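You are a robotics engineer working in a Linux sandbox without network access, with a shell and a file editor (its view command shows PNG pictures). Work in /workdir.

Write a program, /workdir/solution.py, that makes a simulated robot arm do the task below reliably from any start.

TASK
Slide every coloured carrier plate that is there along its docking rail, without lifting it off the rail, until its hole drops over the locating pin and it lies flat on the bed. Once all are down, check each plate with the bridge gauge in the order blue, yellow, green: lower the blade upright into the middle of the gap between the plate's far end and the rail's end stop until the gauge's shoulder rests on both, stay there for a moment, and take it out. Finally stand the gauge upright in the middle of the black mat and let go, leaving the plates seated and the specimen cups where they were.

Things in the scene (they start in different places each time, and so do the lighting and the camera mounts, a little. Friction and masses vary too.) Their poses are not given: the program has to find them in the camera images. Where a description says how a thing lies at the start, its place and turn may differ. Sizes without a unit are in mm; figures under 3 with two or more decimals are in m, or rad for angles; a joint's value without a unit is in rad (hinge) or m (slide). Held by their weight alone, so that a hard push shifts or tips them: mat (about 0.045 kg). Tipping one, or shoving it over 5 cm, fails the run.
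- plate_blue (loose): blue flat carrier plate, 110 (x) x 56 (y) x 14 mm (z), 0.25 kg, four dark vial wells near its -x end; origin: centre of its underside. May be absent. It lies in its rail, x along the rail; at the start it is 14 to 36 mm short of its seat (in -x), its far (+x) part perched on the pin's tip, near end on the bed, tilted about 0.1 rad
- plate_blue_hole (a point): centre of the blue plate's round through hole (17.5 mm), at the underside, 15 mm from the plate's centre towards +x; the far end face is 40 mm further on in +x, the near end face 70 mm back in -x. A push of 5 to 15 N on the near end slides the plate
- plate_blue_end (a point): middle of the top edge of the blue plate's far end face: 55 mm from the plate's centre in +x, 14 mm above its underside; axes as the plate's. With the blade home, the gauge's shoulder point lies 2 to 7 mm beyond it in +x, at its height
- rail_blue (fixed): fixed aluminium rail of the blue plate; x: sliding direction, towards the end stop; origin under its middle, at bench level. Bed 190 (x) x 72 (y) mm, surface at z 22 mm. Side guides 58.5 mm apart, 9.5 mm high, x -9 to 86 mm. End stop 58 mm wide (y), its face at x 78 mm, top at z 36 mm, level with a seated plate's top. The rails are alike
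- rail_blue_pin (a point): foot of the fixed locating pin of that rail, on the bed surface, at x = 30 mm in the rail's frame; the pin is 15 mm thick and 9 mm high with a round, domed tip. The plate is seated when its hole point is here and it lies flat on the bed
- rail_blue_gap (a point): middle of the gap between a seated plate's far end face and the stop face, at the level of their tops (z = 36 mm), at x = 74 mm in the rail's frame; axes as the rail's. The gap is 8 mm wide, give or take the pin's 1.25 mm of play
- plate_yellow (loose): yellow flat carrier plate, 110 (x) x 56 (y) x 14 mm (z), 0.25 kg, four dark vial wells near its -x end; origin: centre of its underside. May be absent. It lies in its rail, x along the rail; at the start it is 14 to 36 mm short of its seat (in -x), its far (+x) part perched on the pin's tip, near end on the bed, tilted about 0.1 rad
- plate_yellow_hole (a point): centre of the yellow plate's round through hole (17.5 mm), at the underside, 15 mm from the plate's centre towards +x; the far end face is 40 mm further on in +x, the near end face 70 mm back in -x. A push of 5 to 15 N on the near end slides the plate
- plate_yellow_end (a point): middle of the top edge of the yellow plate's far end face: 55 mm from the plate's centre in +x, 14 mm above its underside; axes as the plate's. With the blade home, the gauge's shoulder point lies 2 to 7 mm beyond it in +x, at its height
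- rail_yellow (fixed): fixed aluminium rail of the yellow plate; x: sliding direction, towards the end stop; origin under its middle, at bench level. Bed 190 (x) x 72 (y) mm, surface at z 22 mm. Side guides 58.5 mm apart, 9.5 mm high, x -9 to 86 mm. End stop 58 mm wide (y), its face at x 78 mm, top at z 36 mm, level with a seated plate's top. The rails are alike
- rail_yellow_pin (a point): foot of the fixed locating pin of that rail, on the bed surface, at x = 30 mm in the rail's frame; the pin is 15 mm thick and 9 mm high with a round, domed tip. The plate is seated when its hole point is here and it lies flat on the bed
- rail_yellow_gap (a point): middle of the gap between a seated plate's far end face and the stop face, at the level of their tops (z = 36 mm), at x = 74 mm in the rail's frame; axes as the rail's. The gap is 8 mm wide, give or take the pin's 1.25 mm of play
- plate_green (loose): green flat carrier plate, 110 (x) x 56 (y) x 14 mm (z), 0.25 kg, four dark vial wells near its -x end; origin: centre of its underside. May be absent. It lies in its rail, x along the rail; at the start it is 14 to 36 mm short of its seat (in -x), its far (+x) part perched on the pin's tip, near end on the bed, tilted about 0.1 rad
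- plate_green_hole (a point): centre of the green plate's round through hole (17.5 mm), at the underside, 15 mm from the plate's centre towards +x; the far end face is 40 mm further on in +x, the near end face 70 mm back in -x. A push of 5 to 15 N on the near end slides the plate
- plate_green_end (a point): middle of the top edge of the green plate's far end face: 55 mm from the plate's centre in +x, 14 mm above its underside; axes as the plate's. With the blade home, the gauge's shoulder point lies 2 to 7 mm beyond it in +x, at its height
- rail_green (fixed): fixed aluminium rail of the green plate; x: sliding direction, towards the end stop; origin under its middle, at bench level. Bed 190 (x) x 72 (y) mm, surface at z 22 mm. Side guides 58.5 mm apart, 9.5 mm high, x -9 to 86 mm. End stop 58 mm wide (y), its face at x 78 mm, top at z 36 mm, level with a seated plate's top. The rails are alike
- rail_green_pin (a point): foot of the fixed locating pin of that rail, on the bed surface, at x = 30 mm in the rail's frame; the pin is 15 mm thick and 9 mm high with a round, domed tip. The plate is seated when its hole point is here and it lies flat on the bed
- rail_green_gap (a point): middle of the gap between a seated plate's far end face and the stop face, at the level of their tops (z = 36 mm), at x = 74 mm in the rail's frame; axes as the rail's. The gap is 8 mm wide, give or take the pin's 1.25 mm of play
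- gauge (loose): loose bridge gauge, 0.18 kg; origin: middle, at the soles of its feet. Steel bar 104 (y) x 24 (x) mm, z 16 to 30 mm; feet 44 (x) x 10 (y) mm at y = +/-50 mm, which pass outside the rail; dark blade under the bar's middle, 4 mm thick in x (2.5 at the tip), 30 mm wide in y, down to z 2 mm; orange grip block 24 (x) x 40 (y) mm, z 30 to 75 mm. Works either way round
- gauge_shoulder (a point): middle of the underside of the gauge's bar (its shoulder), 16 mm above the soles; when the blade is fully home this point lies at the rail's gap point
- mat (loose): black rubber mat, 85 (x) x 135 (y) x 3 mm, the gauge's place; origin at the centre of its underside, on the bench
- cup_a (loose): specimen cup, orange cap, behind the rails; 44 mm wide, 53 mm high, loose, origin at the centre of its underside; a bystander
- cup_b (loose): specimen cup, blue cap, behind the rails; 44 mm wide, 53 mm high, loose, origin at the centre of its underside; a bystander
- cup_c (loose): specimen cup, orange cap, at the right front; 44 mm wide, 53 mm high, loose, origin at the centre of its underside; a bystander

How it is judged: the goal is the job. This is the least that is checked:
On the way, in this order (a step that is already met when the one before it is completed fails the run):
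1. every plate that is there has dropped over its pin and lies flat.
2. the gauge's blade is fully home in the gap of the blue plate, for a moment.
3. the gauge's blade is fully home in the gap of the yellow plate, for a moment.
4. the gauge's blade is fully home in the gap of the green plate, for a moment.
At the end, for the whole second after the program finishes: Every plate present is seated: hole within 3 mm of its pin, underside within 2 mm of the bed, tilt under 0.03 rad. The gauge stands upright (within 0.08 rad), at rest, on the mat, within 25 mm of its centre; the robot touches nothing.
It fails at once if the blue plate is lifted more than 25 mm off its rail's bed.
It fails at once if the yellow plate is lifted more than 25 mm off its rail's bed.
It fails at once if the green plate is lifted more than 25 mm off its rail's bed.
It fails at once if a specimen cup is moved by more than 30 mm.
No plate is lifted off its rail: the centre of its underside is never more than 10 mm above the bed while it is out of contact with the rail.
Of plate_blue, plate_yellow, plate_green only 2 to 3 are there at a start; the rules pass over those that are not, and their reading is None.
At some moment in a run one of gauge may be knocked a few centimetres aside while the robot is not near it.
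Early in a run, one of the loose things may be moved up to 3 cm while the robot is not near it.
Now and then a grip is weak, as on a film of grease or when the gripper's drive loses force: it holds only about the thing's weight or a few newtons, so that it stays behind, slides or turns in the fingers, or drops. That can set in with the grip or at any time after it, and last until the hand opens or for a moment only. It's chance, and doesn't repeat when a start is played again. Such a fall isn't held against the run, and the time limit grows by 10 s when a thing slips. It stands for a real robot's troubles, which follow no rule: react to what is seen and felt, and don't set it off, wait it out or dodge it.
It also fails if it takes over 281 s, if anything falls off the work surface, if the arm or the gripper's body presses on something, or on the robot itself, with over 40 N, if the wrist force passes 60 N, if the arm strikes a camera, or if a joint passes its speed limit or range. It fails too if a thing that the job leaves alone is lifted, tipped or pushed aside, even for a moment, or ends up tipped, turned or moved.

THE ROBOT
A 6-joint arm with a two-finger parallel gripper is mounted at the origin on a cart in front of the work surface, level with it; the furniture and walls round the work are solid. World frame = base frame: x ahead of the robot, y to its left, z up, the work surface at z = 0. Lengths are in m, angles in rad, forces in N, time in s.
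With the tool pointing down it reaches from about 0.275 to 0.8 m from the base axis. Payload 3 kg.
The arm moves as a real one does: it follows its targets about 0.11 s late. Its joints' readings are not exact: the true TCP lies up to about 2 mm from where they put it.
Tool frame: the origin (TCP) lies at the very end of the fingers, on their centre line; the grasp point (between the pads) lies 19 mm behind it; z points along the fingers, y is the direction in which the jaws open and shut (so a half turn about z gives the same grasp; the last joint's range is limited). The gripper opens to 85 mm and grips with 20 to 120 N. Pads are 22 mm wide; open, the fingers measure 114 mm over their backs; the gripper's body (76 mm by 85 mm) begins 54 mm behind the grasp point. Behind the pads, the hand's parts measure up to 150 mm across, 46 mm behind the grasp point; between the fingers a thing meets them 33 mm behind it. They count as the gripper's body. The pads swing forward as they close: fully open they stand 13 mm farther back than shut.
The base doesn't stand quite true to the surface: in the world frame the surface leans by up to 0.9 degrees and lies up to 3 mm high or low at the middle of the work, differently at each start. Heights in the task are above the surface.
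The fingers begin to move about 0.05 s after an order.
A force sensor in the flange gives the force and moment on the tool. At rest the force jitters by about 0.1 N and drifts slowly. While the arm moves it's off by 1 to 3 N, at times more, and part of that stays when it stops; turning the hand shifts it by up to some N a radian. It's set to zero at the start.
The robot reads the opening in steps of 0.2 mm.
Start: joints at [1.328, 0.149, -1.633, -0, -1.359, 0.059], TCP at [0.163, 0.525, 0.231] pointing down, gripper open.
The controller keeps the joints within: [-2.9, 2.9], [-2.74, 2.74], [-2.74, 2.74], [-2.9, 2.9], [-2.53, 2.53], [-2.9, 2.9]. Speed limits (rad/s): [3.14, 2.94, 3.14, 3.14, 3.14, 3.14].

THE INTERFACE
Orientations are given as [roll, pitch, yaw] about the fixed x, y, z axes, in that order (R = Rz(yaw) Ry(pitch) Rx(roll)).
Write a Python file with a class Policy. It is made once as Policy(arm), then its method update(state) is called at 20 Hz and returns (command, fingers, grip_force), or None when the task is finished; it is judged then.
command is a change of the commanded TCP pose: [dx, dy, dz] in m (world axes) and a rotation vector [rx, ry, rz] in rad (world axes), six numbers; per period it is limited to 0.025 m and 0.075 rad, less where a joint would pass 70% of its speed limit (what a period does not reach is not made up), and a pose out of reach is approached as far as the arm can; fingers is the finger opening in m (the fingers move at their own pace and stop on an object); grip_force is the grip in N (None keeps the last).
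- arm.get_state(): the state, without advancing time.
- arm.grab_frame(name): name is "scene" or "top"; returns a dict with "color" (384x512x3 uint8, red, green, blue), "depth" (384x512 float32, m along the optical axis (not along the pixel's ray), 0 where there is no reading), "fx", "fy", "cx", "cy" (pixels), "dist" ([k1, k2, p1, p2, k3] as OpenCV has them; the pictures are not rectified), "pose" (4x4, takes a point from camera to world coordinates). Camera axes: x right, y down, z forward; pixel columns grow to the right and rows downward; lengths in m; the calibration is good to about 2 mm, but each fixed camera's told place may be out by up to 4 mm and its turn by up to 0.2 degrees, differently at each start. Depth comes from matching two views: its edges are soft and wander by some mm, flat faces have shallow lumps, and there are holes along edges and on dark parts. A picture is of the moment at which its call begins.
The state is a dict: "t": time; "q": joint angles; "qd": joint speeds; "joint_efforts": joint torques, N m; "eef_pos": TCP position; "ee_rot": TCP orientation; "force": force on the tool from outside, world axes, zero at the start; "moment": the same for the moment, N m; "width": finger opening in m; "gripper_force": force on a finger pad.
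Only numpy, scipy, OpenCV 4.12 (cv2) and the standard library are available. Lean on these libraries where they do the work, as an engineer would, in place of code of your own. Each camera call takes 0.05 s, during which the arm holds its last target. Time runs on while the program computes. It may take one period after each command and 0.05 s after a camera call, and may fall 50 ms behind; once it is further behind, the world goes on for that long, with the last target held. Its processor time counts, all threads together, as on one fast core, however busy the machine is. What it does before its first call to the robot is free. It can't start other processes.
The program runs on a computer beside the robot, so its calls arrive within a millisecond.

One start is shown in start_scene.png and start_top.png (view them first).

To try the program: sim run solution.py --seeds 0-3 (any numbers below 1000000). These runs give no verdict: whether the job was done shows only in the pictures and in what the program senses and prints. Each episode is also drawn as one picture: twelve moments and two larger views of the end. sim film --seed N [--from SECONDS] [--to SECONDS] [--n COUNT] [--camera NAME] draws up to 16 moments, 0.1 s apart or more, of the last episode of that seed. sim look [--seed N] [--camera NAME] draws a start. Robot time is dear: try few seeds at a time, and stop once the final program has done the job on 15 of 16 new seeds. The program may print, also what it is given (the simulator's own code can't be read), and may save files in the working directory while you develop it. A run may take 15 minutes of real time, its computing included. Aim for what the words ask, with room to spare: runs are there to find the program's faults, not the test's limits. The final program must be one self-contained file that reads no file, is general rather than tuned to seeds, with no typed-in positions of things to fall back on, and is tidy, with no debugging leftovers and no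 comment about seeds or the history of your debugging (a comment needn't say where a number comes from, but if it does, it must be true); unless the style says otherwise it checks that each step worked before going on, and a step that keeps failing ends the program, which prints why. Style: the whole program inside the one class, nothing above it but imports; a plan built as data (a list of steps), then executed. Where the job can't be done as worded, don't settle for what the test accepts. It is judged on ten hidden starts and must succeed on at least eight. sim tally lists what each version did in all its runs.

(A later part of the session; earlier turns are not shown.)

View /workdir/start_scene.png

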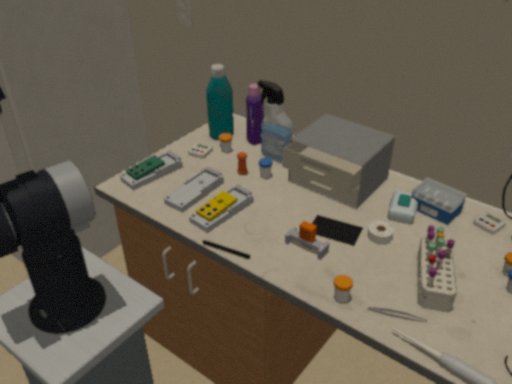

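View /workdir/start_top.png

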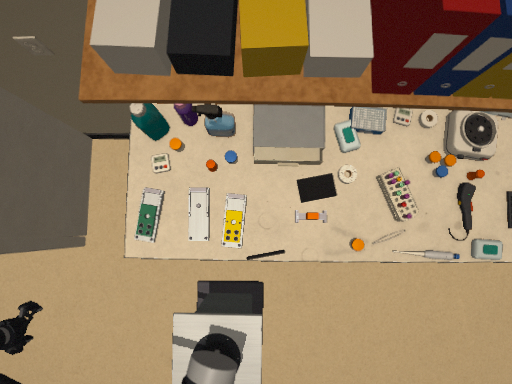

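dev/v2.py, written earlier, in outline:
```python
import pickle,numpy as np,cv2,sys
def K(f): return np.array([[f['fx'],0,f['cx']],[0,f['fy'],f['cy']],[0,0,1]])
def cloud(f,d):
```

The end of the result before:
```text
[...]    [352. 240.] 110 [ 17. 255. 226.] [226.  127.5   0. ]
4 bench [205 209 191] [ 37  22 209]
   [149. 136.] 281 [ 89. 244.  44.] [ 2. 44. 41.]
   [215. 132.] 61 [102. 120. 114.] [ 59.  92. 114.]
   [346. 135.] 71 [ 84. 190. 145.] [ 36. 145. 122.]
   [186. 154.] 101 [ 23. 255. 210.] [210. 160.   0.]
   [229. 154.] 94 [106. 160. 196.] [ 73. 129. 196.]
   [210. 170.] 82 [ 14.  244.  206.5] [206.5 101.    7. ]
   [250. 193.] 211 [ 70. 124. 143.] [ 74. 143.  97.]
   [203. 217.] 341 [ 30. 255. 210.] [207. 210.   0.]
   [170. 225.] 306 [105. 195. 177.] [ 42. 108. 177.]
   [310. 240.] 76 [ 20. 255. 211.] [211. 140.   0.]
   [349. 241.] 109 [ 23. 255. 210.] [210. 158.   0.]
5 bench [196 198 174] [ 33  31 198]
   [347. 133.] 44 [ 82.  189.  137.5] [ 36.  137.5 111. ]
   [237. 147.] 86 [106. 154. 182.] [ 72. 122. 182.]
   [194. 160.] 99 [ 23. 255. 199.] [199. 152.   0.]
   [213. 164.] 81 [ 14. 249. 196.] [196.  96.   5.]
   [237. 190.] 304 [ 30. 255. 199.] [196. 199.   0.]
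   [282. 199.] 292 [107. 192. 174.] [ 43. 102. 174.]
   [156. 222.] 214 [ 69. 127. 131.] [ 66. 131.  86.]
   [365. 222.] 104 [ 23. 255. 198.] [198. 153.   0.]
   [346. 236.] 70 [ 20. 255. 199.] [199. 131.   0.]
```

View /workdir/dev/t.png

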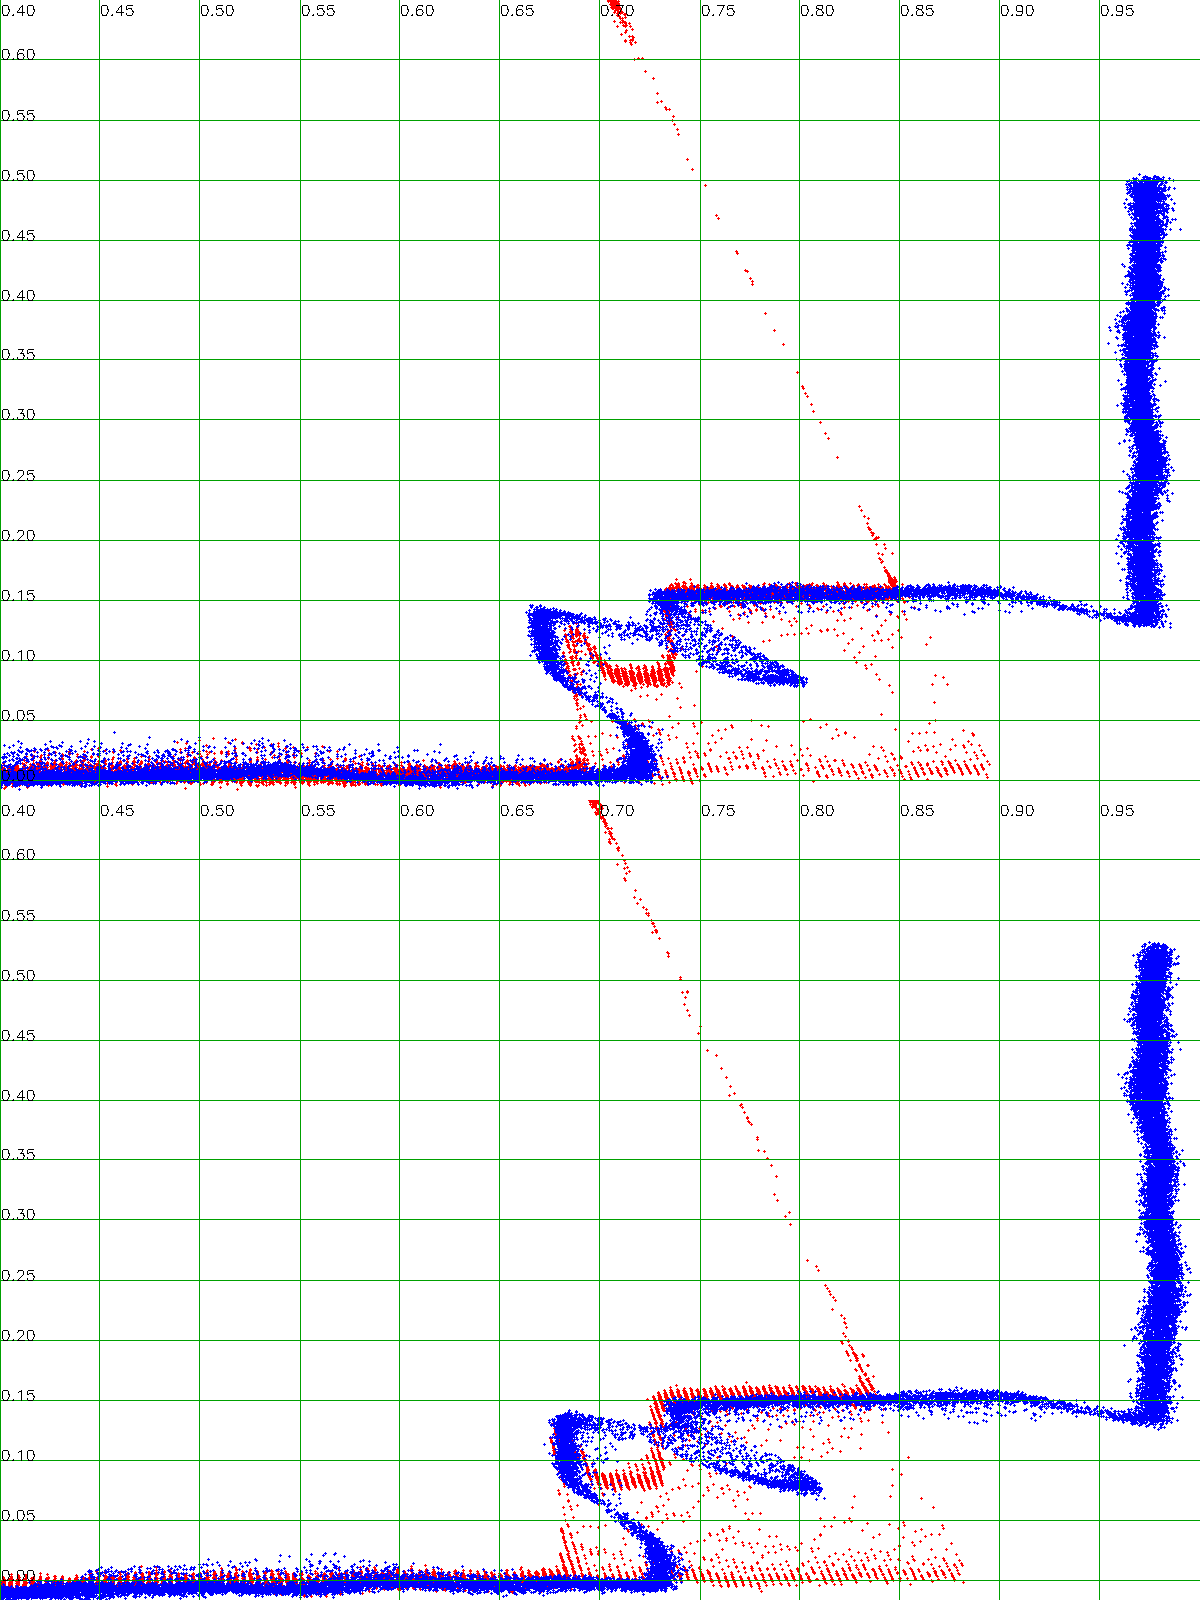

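```bash
cd /workdir; cat > dev/v4.py <<'E'
import sys;sys.path.insert(0,'dev')
from v2 import *
rows=[]
for s,pp,g in ((0,(238,202),(320,204)),(4,(250,193),(310,240)),(3,(290,197),(315,231))):
  st,fr=pickle.load(open(f'data/s{s}.pkl','rb'))
  c=np.mean([f['color'] for f in fr['top']],0).astype(np.uint8)
  h=cv2.cvtColor(c,cv2.COLOR_RGB2HSV)
  ch=(c.max(2)-c.min(2))
  r=[]
  for (u,v) in (pp,g):
    for im in (c[...,::-1],cv2.cvtColor(ch,cv2.COLOR_GRAY2BGR)):
      r.append(cv2.resize(im[v-32:v+32,u-22:u+22],None,fx=9,fy=9,interpolation=cv2.INTER_NEAREST))
  rows.append(np.hstack(r))
cv2.imwrite('dev/t.png',np.vstack(rows))
E
python3 dev/v4.py
```

View /workdir/dev/t.png

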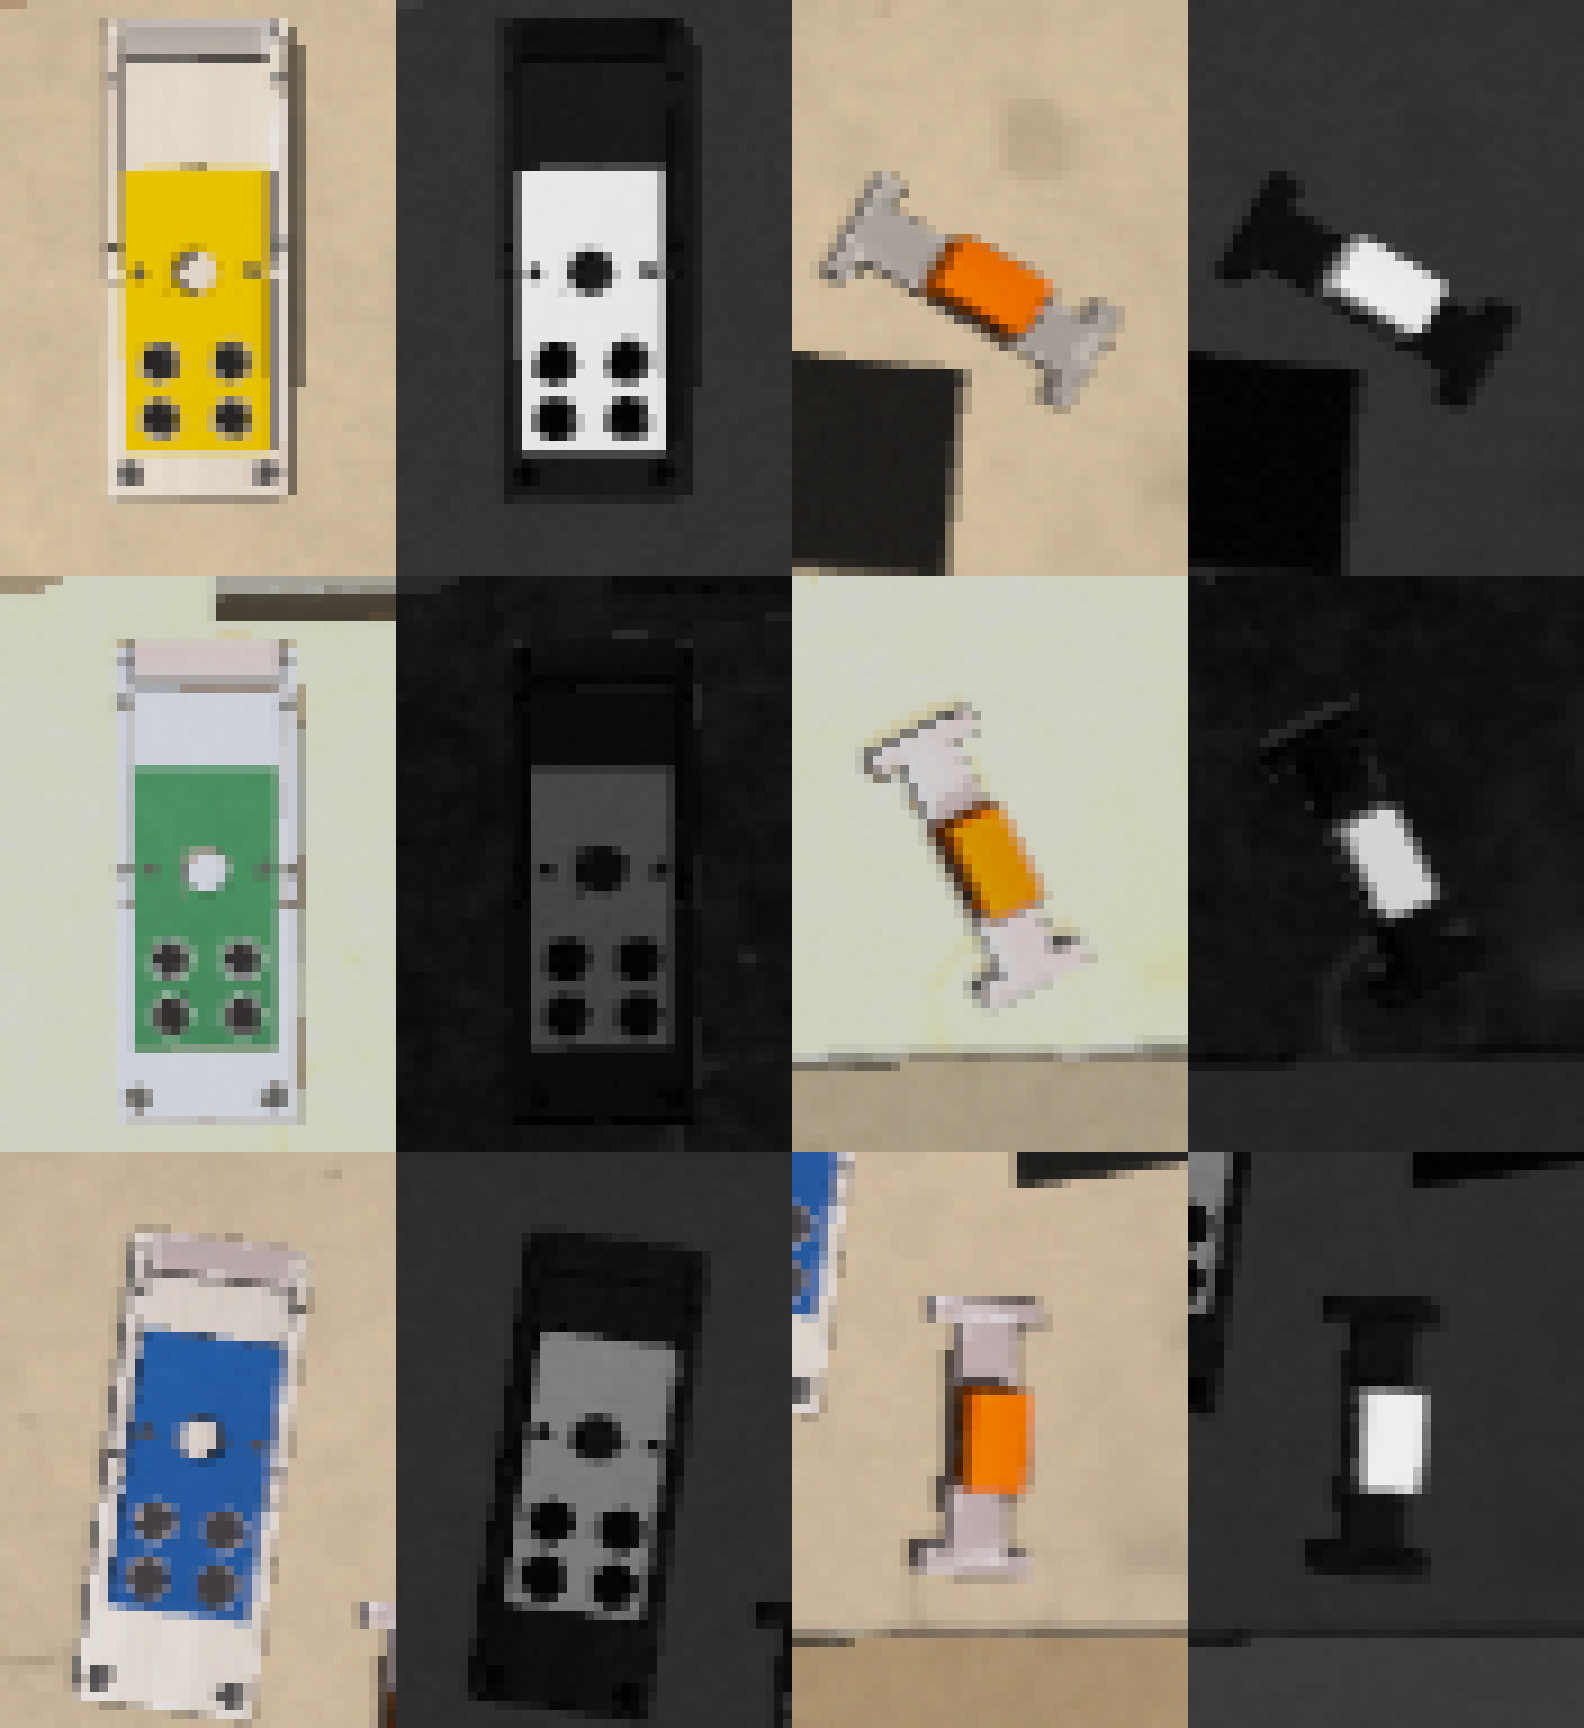

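```bash
cd /workdir; cat > dev/vision.py <<'E'
    # ------------------------------------------------------------------ cameras

    def snapshot(self, name, count):
        """Average a few frames of one camera; add pixel rays and world points."""
        frames = [self.arm.grab_frame(name) for _ in range(count)]
        view = dict(frames[0])
        view["K"] = np.array([[view["fx"], 0, view["cx"]], [0, view["fy"], view["cy"]], [0, 0, 1]])
        view["color"] = np.mean([f["color"] for f in frames], axis=0, dtype=np.float32)
        view["hsv"] = cv2.cvtColor(view["color"], cv2.COLOR_RGB2HSV)
        depths = np.array([f["depth"] for f in frames])
        view["depth"] = depths.sum(0) / np.maximum((depths > 0).sum(0), 1)
        view["eye"] = view["pose"][:3, 3]
        if name not in self.rays:
            rows, cols = view["depth"].shape
            pixels = np.dstack(np.meshgrid(np.arange(cols), np.arange(rows))).astype(float)
            flat = cv2.undistortPoints(pixels.reshape(-1, 1, 2), view["K"], view["dist"])
            rays = np.dstack([flat.reshape(rows, cols, 2), np.ones((rows, cols))])
            self.rays[name] = rays @ view["pose"][:3, :3].T
        view["rays"] = self.rays[name]
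        view["points"] = view["eye"] + view["rays"] * view["depth"][..., None]
        return view

    def look(self):
        """Take new pictures; the first ones also give the plane of the bench."""
        self.top, self.side = self.snapshot("top", 4), self.snapshot("scene", 2)
        points = self.top["points"]
        reach = np.hypot(points[..., 0], points[..., 1])
        self.in_reach = (reach > 0.3) & (reach < 0.8) & (points[..., 0] > 0.2) & (self.top["depth"] > 0)
        if self.plane is None:
            flat = points[self.in_reach & (np.abs(points[..., 2]) < 0.02)]
            basis = np.c_[flat[:, :2], np.ones(len(flat))]
            keep = np.ones(len(flat), bool)
            for band in (0.012, 0.008, 0.005, 0.005):
                self.plane = np.linalg.lstsq(basis[keep], flat[keep, 2], rcond=None)[0]
                keep = np.abs(basis @ self.plane - flat[:, 2]) < band
            self.level = Rotation.from_rotvec([self.plane[1], -self.plane[0], 0])
            self.up = self.level.apply([0, 0, 1])
        self.height = self.above_bench(points)

    def above_bench(self, points):
        return points[..., 2] - points[..., :2] @ self.plane[:2] - self.plane[2]

    def on_bench(self, xy, height=0.0):
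        return np.array([xy[0], xy[1], np.dot(xy, self.plane[:2]) + self.plane[2] + height])

    def facing(self, yaw):
        return self.level * Rotation.from_euler("z", yaw)

    def depth_at(self, view, rays, height):
        """Depth at which pixel rays come down to a height above the bench."""
        fall = rays[..., :2] @ self.plane[:2] - rays[..., 2]
        return (self.above_bench(view["eye"]) - height) / fall

    @staticmethod
    def project(view, points):
        local = (np.atleast_2d(points) - view["eye"]) @ view["pose"][:3, :3]
        return cv2.projectPoints(local, np.zeros(3), np.zeros(3), view["K"], view["dist"])[0][:, 0]

    def colour_mask(self, view, colour):
        low, high, saturation = self.COLOURS[colour]
        hue, sat, value = cv2.split(view["hsv"])
        return (hue > low) & (hue < high) & (sat > saturation) & (value > 25)

    @staticmethod
    def blobs(mask, least):
        _, labels, stats, _ = cv2.connectedComponentsWithStats(mask.astype(np.uint8))
        return [labels == i for i in np.flatnonzero(stats[:, cv2.CC_STAT_AREA] >= least) if i]

    def rectangle(self, blob, height):
        """Centre, yaw of the long side, (long, short) sides and points of a flat patch."""
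        rays = self.top["rays"][blob]
        xy = (self.top["eye"] + rays * self.depth_at(self.top, rays, height)[:, None])[:, :2]
        centre, (a, b), angle = cv2.minAreaRect(xy.astype(np.float32))
        yaw = np.radians(angle) + (np.pi / 2 if b > a else 0)
        return np.array(centre), yaw, np.array([max(a, b), min(a, b)]), xy

    def window(self, view, point, half):
        """Slices and coordinates of the pixels round a world point."""
        u, v = np.round(self.project(view, point)[0]).astype(int)
        rows, cols = view["depth"].shape
        box = np.s_[max(v - half, 0):min(v + half, rows), max(u - half, 0):min(u + half, cols)]
        return box, np.dstack(np.mgrid[box][::-1]).astype(float)

    def silhouette(self, view, pixels, corners):
        """Soft picture (0 to 1) of the convex body that has these corners."""
        uv = self.project(view, corners)
        hull = uv[cv2.convexHull(uv.astype(np.float32), returnPoints=False)[:, 0]]
        edge = np.roll(hull, -1, axis=0) - hull
        normal = edge[:, ::-1] * [1, -1] / np.linalg.norm(edge, axis=1)[:, None]
        outside = (pixels @ normal.T - (hull * normal).sum(1)).max(-1)
        return expit(-outside / 0.4)

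    @staticmethod
    def corners(box):
        return np.array(list(product(*box)))

    def find_plate(self, colour):
        """Centre of the top face and yaw of a plate, as seen; None if it is not there."""
        mask = self.colour_mask(self.top, colour) & self.in_reach & (np.abs(self.height - 0.04) < 0.025)
        for blob in self.blobs(mask, 150):
            centre, yaw, sides, xy = self.rectangle(blob, 0.04)
            if np.abs(sides - [0.108, 0.054]).max() < 0.012:
                # The dark wells are at the near end, so most of the colour is at the far end.
                if (xy.mean(0) - centre) @ [np.cos(yaw), np.sin(yaw)] < 0:
                    yaw += np.pi
                return self.fit_plate(colour, centre, yaw)
        return None

    def fit_plate(self, colour, centre, yaw):
        """Match the plate's outline in both cameras, which share the yaw but not the place."""
        targets = []
        for view in (self.top, self.side):
            box, pixels = self.window(view, self.on_bench(centre, 0.04), 26)
            blob = max(self.blobs(self.colour_mask(view, colour)[box], 1), key=np.sum, default=None)
            if blob is not None:
                targets.append((view, pixels, binary_fill_holes(blob)))
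        body = self.corners([(-0.055, 0.055), (-0.028, 0.028), (-0.010, 0)])

        def errors(p):
            turned = (self.facing(p[0]) * Rotation.from_euler("y", -0.1)).apply(body)
            return np.concatenate([
                (self.silhouette(view, pixels, turned + self.on_bench(xy, 0.041)) - seen).ravel()
                for (view, pixels, seen), xy in zip(targets, p[1:].reshape(-1, 2))])

        start = np.r_[yaw, np.tile(centre, len(targets))]
        fit = least_squares(errors, start, x_scale=np.r_[0.02, [0.001] * 2 * len(targets)], max_nfev=15).x
        return self.on_bench(fit[1:3], 0.041), self.wrap(fit[0])

    @staticmethod
    def wrap(angle, period=2 * np.pi):
        return (angle + period / 2) % period - period / 2

    def find_mat(self):
        """Centre of the mat, as seen, and the yaw of its short side; None if it is not seen."""
        value = self.top["hsv"][..., 2]
        bench = np.median(value[self.in_reach & (np.abs(self.height) < 0.005)])
        dark = (value < 0.35 * bench) & ((self.top["depth"] == 0) | (np.abs(self.height) < 0.02))
        dark = cv2.morphologyEx(dark.astype(np.uint8), cv2.MORPH_OPEN, np.ones((3, 3)))
        for blob in self.blobs(dark, 300):
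            centre, yaw, sides, _ = self.rectangle(blob, 0.003)
            if np.abs(sides - [0.133, 0.083]).max() < 0.015:
                return self.on_bench(centre, 0.003), self.wrap(yaw + np.pi / 2, np.pi)
        return None

    def gauge_errors(self, block, tolerance=0.008):
        """Function that tells how badly a gauge pose near this point explains the pictures."""
        patches = []
        for view in (self.top, self.side):
            box, pixels = self.window(view, block, 16)
            patches.append((view, pixels, self.colour_mask(view, "orange")[box]))
        box, pixels = self.window(self.top, block, 27)
        rays, depth = self.top["rays"][box], self.top["depth"][box]
        ground = self.depth_at(self.top, rays, self.backdrop[box])
        parts = [self.corners(part) for part in self.GAUGE_PARTS]

        def errors(origin, rot, side_shift):
            placed = [origin + rot.apply(part) for part in parts]
            colour = [self.silhouette(view, uv, placed[0] + shift) - seen
                      for (view, uv, seen), shift in zip(patches, (0, side_shift))]
            model = ground
            local = rays @ rot.as_matrix()
            eye = rot.inv().apply(self.top["eye"] - origin)
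            for part, corners in sorted(zip(self.GAUGE_PARTS, placed), key=lambda item: item[1][:, 2].max()):
                entry = ((np.array(part) - eye[:, None]) / local[..., None]).min(-1).max(-1)
                along = (corners - self.top["eye"]) @ self.top["pose"][:3, 2]
                entry = np.minimum(np.clip(entry, along.min(), along.max()), model)
                model = model + self.silhouette(self.top, pixels, corners) * (entry - model)
            relief = (gaussian_filter(model - ground, 1.3) + ground - depth) * (depth > 0)
            return np.concatenate([colour[0].ravel(), colour[1].ravel(), 0.5 * np.tanh(relief / tolerance).ravel()])

        return errors
E
cat > dev/t1.py <<'E'
import numpy as np,cv2,pickle,time
from itertools import product
from scipy.spatial.transform import Rotation
from scipy.optimize import least_squares
from scipy.special import expit
from scipy.ndimage import binary_fill_holes,gaussian_filter
exec('class P:\n'+open('dev/vision.py').read())
P.COLOURS={"blue": (190, 240, 0.45), "yellow": (40, 75, 0.65), "green": (110, 165, 0.3), "orange": (10, 50, 0.7)}
P.GAUGE_PARTS=[[(-.012,.012),(-.02,.02),(.03,.075)],[(-.012,.012),(-.052,.052),(.016,.03)],[(-.022,.022),(.045,.055),(0,.02)],[(-.022,.022),(-.055,-.045),(0,.02)]]
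class A:
    def __init__(s,fr): s.fr=fr;s.i=0
    def grab_frame(s,n): s.i+=1; return s.fr[n][s.i%len(s.fr[n])]
ims=[]
for s in range(6):
    st,fr=pickle.load(open(f'data/s{s}.pkl','rb'))
    p=P();p.arm=A(fr);p.rays={};p.plane=None
    t=time.time();p.look();print(s,'look',time.time()-t)
    for c in('blue','yellow','green'):
        t=time.time();r=p.find_plate(c);t=time.time()-t
        if r:
            sd=p.side;p.side=p.top;r2=p.find_plate(c);p.side=sd
            print('  ',c,r[0].round(4),round(r[1],3),'top only',round(r2[1],3),round(t,2))
    print('  mat',p.find_mat())
    p.backdrop=p.height*0
    for b in p.blobs(p.colour_mask(p.top,'orange')&p.in_reach&(p.height<.11),40):
        if b.sum()>200: continue
        c=np.median(p.top['points'][b],0); E=p.gauge_errors(c)
        c=p.rectangle(b,.065)[3].mean(0)
        t=time.time()
        ys=np.arange(0,np.pi,.26);cs=[(E(p.on_bench(c),p.facing(y),0)**2).sum() for y in ys]
        f=least_squares(lambda q:E(p.on_bench(q[:2]),p.facing(q[2]),np.r_[q[3:],0]),np.r_[c,ys[np.argmin(cs)],0,0],x_scale=[.001,.001,.02,.001,.001],max_nfev=15)
        null=(E(p.on_bench(c,-.2)+[.3,0,0],p.facing(0),0)**2).sum()
        print('   g',b.sum(),f.x.round(4),round(2*f.cost),round(null),round(time.time()-t,2))
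        if null-2*f.cost>300:
            e=f.fun[2048:].reshape(54,54);box,_=p.window(p.top,np.median(p.top['points'][b],0),27)
            r=[cv2.resize((np.clip(x,0,1)*255).astype(np.uint8),(270,270),interpolation=0) for x in(f.fun[:1024].reshape(32,32)/2+.5,f.fun[1024:2048].reshape(32,32)/2+.5,e+.5,p.height[box]/.08)]
            ims.append(np.hstack(r))
cv2.imwrite('dev/t.png',np.vstack(ims))
E
OMP_NUM_THREADS=1 python3 dev/t1.py
```

View /workdir/dev/t.png

```text
0 look 0.20866918563842773
   blue [0.4481 0.2205 0.0473] 0.112 top only 0.113 0.13
   yellow [ 0.5406 -0.046   0.0447] 0.005 top only 0.004 0.12
   green [0.5085 0.0846 0.0459] 0.129 top only 0.128 0.12
  mat (array([ 0.4764199 , -0.2581096 ,  0.00490949]), np.float64(-0.07959908866332377))
   g 115 [ 6.8010e-01  1.2230e-01  2.3123e+00 -1.8000e-03  1.4000e-03] 357 357 0.56
   g 88 [6.7750e-01 2.6000e-02 2.2773e+00 1.4000e-03 1.3000e-03] 427 363 0.43
   g 90 [ 0.5424 -0.3313  2.5154 -0.0098 -0.0065] 260 310 0.65
   g 116 [ 0.3948 -0.5068  1.993   0.0102  0.0031] 494 520 0.65
1 look 0.21278047561645508
   blue [0.5831 0.1289 0.0363] -0.076 top only -0.079 0.11
   yellow [0.45   0.2559 0.0379] 0.015 top only 0.011 0.1
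  mat (array([ 0.58002782, -0.41208678, -0.00211079]), np.float64(-0.019176490903278776))
   g 117 [ 0.7356  0.0978  2.3315 -0.0178 -0.0307] 423 534 0.59
   g 90 [ 0.6725  0.0329  2.2777 -0.0059 -0.014 ] 459 600 0.56
   g 84 [ 0.4821 -0.2485  2.0907  0.0024 -0.0028] 145 386 0.62
   g 116 [ 0.3949 -0.4979  2.1722  0.0045 -0.005 ] 460 580 0.65
2 look 0.1319596767425537
   blue [ 0.4907 -0.0655  0.0461] 0.041 top only 0.04 0.12
   yellow [ 0.5565 -0.2292  0.0449] -0.084 top only -0.085 0.12
   green [0.4503 0.1184 0.0477] -0.035 top only -0.037 0.12
  mat (array([ 0.57207036, -0.39219365,  0.00537913]), np.float64(0.20678450508007895))
   g 108 [ 0.7453  0.1055  2.3545 -0.0045  0.004 ] 434 455 0.67
   g 84 [ 0.6783  0.0275  2.2739 -0.0263 -0.0146] 293 417 0.59
   g 90 [ 0.4165 -0.387   2.5631 -0.0146 -0.0054] 282 560 0.66
   g 115 [ 0.412  -0.4924  1.7315 -0.0107 -0.0031] 465 564 0.67
3 look 0.06897544860839844
   blue [ 0.5316 -0.2399  0.0397] -0.142 top only -0.148 0.12
   yellow [0.5557 0.0992 0.0406] 0.084 top only 0.082 0.12
  mat (array([ 0.57538533, -0.40756261,  0.00205304]), np.float64(0.1296348505069771))
   g 102 [ 7.4670e-01  1.4730e-01  2.1562e+00 -4.7000e-03  7.0000e-04] 468 494 0.66
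   g 85 [ 0.675   0.0234  2.279  -0.0171 -0.0128] 427 544 0.53
   g 84 [ 0.4261 -0.3279  1.5812 -0.0079  0.002 ] 274 571 0.66
   g 112 [ 3.9230e-01 -4.5440e-01  1.7576e+00 -5.0000e-03 -1.5000e-03] 464 571 0.66
4 look 0.0712895393371582
   blue [0.4755 0.1734 0.0411] 0.039 top only 0.041 0.13
   yellow [0.5036 0.0562 0.0412] 0.132 top only 0.129 0.12
   green [ 0.5729 -0.1133  0.041 ] -0.028 top only -0.03 0.12
  mat (array([ 0.57750487, -0.39276451,  0.00385979]), np.float64(-0.03233250668827026))
   g 112 [ 7.3110e-01  1.0850e-01  2.2772e+00 -1.9000e-03  5.0000e-04] 403 395 0.63
   g 87 [6.7240e-01 2.7100e-02 2.2659e+00 1.1000e-03 3.3000e-03] 392 324 0.59
   g 82 [ 0.419  -0.3135  2.152  -0.0036 -0.0025] 269 335 0.63
   g 109 [ 4.117e-01 -4.491e-01  1.965e+00  4.400e-03 -1.200e-03] 396 432 0.65
5 look 0.06846117973327637
   blue [ 0.5393 -0.2157  0.0361] -0.158 top only -0.158 0.12
   yellow [ 0.5747 -0.0552  0.038 ] -0.164 top only -0.164 0.12
   green [0.456  0.2349 0.0415] -0.031 top only -0.03 0.12
  mat (array([ 0.52304196, -0.40195334, -0.00401319]), np.float64(-0.20361784009640616))
   g 106 [6.9400e-01 9.2900e-02 2.2975e+00 6.0000e-04 1.8000e-03] 393 410 0.64
   g 84 [ 0.6734  0.0261  2.2575 -0.0117 -0.0098] 389 506 0.6
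   g 108 [ 4.5850e-01 -5.1120e-01  2.1347e+00  1.9000e-03 -1.7000e-03] 378 461 0.69
   g 80 [ 4.1040e-01 -4.3960e-01  2.7988e+00  1.0000e-02  2.3000e-03] 315 672 0.62
```

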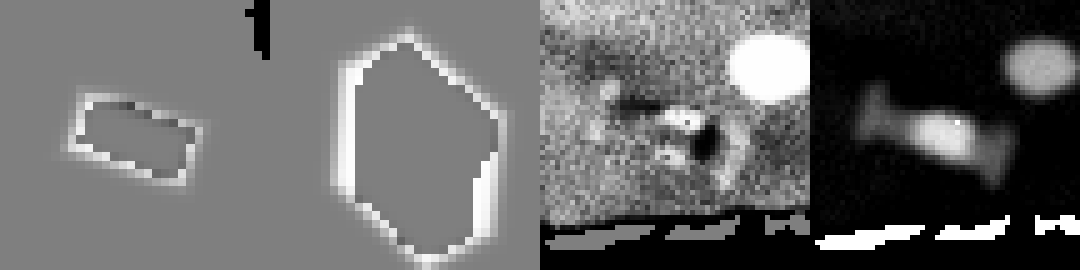

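```bash
cd /workdir; python3 - <<'E'
s=open('dev/vision.py').read()
s=s.replace('def silhouette(self, view, pixels, corners):','def silhouette(self, view, pixels, corners, shrink=0.0):').replace('expit(-outside / 0.4)','expit(-(outside + shrink) / 0.3)')
i=s.index('    def gauge_errors')
s=s[:i]+'''    def gauge_model(self, near):
        """Function that compares a gauge pose with the pictures round a point.

        It returns the residuals (the block's outline in both cameras, the relief from above)
        and a misfit between 0 and about 1.
        """
        patches = []
        for view in (self.top, self.side):
            box, pixels = self.window(view, near, 16)
            patches.append((view, pixels, self.colour_mask(view, "orange")[box]))
        box, pixels = self.window(self.top, near, 25)
        rays, depth = self.top["rays"][box], self.top["depth"][box]
        ground = self.depth_at(self.top, rays, self.backdrop[box])
        parts = [self.corners(part) for part in self.GAUGE_PARTS]

        def compare(origin, rot, side_shift, shrink=(0.1, 0.7)):
            placed = [origin + rot.apply(part) for part in parts]
            drawn = [self.silhouette(view, uv, placed[0] + shift, less)
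                     for (view, uv, _), shift, less in zip(patches, (0, side_shift), shrink)]
            outline = [image - seen for image, (_, _, seen) in zip(drawn, patches)]
            model, footprint = ground, np.zeros_like(ground)
            local, eye = rays @ rot.as_matrix(), rot.inv().apply(self.top["eye"] - origin)
            for i in np.argsort([corners[:, 2].max() for corners in placed]):
                entry = ((np.array(self.GAUGE_PARTS[i]) - eye[:, None]) / local[..., None]).min(-1).max(-1)
                span = (placed[i] - self.top["eye"]) @ self.top["pose"][:3, 2]
                cover = self.silhouette(self.top, pixels, placed[i])
                model = model + cover * np.minimum(np.clip(entry, span.min(), span.max()) - model, 0)
                footprint = np.maximum(footprint, cover)
            relief = np.tanh((gaussian_filter(model - ground, 1.3) + ground - depth) / 0.015) * (depth > 0)
            misfit = (relief ** 2 * footprint).sum() / footprint.sum() + (outline[0] ** 2).sum() / drawn[0].sum()
            return np.concatenate([outline[0].ravel(), 0.5 * outline[1].ravel(), relief.ravel()]), misfit

        return compare
'''
open('dev/vision.py','w').write(s)
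s=open('dev/t1.py').read()
i=s.index("    for b in p.blobs")
s=s[:i]+'''    for b in p.blobs(p.colour_mask(p.top,'orange')&p.in_reach&(p.height<.11),40):
        if b.sum()>200: continue
        c0=np.median(p.top['points'][b],0); E=p.gauge_model(c0)
        c=p.rectangle(b,.06)[3].mean(0)
        t=time.time()
        ys=np.arange(0,np.pi,.26);cs=[E(p.on_bench(c),p.facing(y),0)[1] for y in ys]
        G=lambda q:E(p.on_bench(q[:2]),p.facing(q[2]),np.r_[q[3:5],0],q[5:])
        f=least_squares(lambda q:G(q)[0],np.r_[c,ys[np.argmin(cs)],0,0,.1,.7],x_scale=[.001,.001,.02,.001,.001,.3,.3],max_nfev=15)
        print('   g',b.sum(),f.x.round(4),round(min(cs),2),round(G(f.x)[1],2),f.nfev,round(time.time()-t,2))
        if G(f.x)[1]<.3:
            e=f.fun[2048:].reshape(50,50);box,_=p.window(p.top,c0,25)
            r=[cv2.cvtColor(cv2.resize((np.clip(x,0,1)*255).astype(np.uint8),(300,300),interpolation=0),8) for x in(f.fun[:1024].reshape(32,32)/2+.5,f.fun[1024:2048].reshape(32,32)+.5,e/2+.5,p.height[box]/.08)]
            im=cv2.resize(p.top['color'][box][...,::-1].astype(np.uint8),(300,300),interpolation=cv2.INTER_CUBIC)
            for part in p.GAUGE_PARTS:
                uv=(p.project(p.top,p.on_bench(f.x[:2])+p.facing(f.x[2]).apply(p.corners(part)))-[box[1].start,box[0].start]+.5)*6-.5
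                cv2.polylines(im,[cv2.convexHull(uv.round().astype(np.int32))],True,(255,0,0))
            ims.append(np.hstack(r+[im]))
cv2.imwrite('dev/t.png',np.vstack(ims))
'''
open('dev/t1.py','w').write('import numpy;numpy.set_printoptions(suppress=True)\n'+s)
E
OMP_NUM_THREADS=1 python3 dev/t1.py | grep -v mat
```

View /workdir/dev/t.png

```text
0 look 0.2079164981842041
   blue [0.448  0.2205 0.0473] 0.112 top only 0.112 0.12
   yellow [ 0.5406 -0.046   0.0447] 0.006 top only 0.004 0.12
   green [0.5084 0.0845 0.0459] 0.128 top only 0.125 0.12
   g 115 [ 0.6801  0.1224  0.8128 -0.0046  0.0005  0.0648  4.4161] 0.79 0.79 15 0.79
   g 88 [0.6765 0.0218 2.4667 0.0147 0.0176 0.0852 4.6995] 0.85 0.88 15 0.67
   g 90 [ 0.5425 -0.3317  2.5906  0.0153  0.0108  0.4835  4.7258] 0.21 0.18 15 0.78
   g 116 [ 0.3916 -0.5059  1.2928 -0.0016 -0.0052  0.1372  4.4798] 0.82 0.88 15 0.67
1 look 0.21198368072509766
   blue [0.5831 0.1289 0.0363] -0.078 top only -0.08 0.13
   yellow [0.4499 0.2559 0.0379] 0.013 top only 0.012 0.1
   g 117 [ 0.7369  0.1011  1.2662  0.0058 -0.0063  0.2146  3.6479] 0.83 0.84 15 0.79
   g 90 [ 0.6724  0.0335  2.1549 -0.0004 -0.011   0.2268  0.7655] 0.94 0.97 15 0.63
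   g 84 [ 0.4816 -0.2486  2.0046  0.0082  0.0009  0.3354  1.4455] 0.25 0.2 15 0.58
   g 116 [ 0.3938 -0.4999  1.5379  0.0018 -0.0036  0.3411  2.7278] 0.77 0.75 15 0.74
2 look 0.12274909019470215
   blue [ 0.4907 -0.0655  0.0461] 0.04 top only 0.04 0.12
   yellow [ 0.5565 -0.2292  0.0449] -0.085 top only -0.084 0.12
   green [0.45   0.1184 0.0477] -0.039 top only -0.036 0.12
   g 108 [ 0.7454  0.1075  0.7592 -0.0132 -0.0055  0.0736  3.3237] 0.79 0.79 15 0.66
   g 84 [ 0.6776  0.0279  2.2545 -0.023  -0.0131  0.2416  0.7852] 0.78 0.81 15 0.78
   g 90 [ 0.416  -0.3869  2.6223 -0.0079 -0.0006  0.3424  1.9901] 0.19 0.18 15 0.62
   g 115 [ 0.4099 -0.4933  1.3357 -0.0124 -0.0036  0.1777  2.9218] 0.76 0.75 15 0.66
3 look 0.08256649971008301
   blue [ 0.5316 -0.2399  0.0397] -0.143 top only -0.148 0.12
   yellow [0.5557 0.0992 0.0406] 0.083 top only 0.081 0.13
   g 102 [ 0.7454  0.1468  0.7624 -0.0039  0.0008  0.3243  2.6883] 0.79 0.75 15 0.57
   g 85 [ 0.675   0.0181  2.8338 -0.0027  0.0054  0.3165  3.2115] 0.86 0.9 15 0.78
   g 84 [ 0.4263 -0.3277  1.5095 -0.0016  0.0044  0.5433  1.7369] 0.31 0.22 9 0.5
   g 112 [ 0.3902 -0.4559  1.2663 -0.0071 -0.0017  0.1094  3.3413] 0.82 0.81 15 0.78
4 look 0.06867551803588867
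   blue [0.4754 0.1735 0.0411] 0.039 top only 0.039 0.12
   yellow [0.5036 0.0563 0.0412] 0.13 top only 0.129 0.12
   green [ 0.5729 -0.1133  0.041 ] -0.028 top only -0.029 0.12
   g 112 [ 0.7334  0.1104  0.8127 -0.0025  0.0002  0.1709  2.9816] 0.74 0.71 15 0.5
   g 87 [0.6738 0.0282 2.3562 0.0023 0.0035 0.3806 4.2242] 0.88 0.89 15 0.69
   g 82 [ 0.4185 -0.3138  1.9918  0.0172  0.0101  0.6656  3.5343] 0.31 0.2 15 0.78
   g 109 [ 0.4114 -0.4495  1.5316  0.0011 -0.0017  0.4384  2.5246] 0.82 0.79 15 0.62
5 look 0.10481548309326172
   blue [ 0.5393 -0.2157  0.0361] -0.159 top only -0.158 0.12
   yellow [ 0.5747 -0.0552  0.038 ] -0.165 top only -0.163 0.12
   green [0.4558 0.2349 0.0415] -0.036 top only -0.03 0.12
   g 106 [ 0.6937  0.0935  0.4523 -0.0011 -0.0005  0.2646  3.6992] 0.89 0.9 15 0.66
   g 84 [ 0.6748  0.0245  2.4964 -0.0059 -0.0015  0.3488  2.1056] 1.13 1.17 15 0.73
   g 108 [ 0.4553 -0.5103  1.3101  0.0016 -0.005   0.23    3.2954] 0.87 0.91 15 0.79
   g 80 [ 0.4106 -0.4397  2.8088  0.01    0.0017  0.5699  1.2634] 0.4 0.36 15 0.69
```

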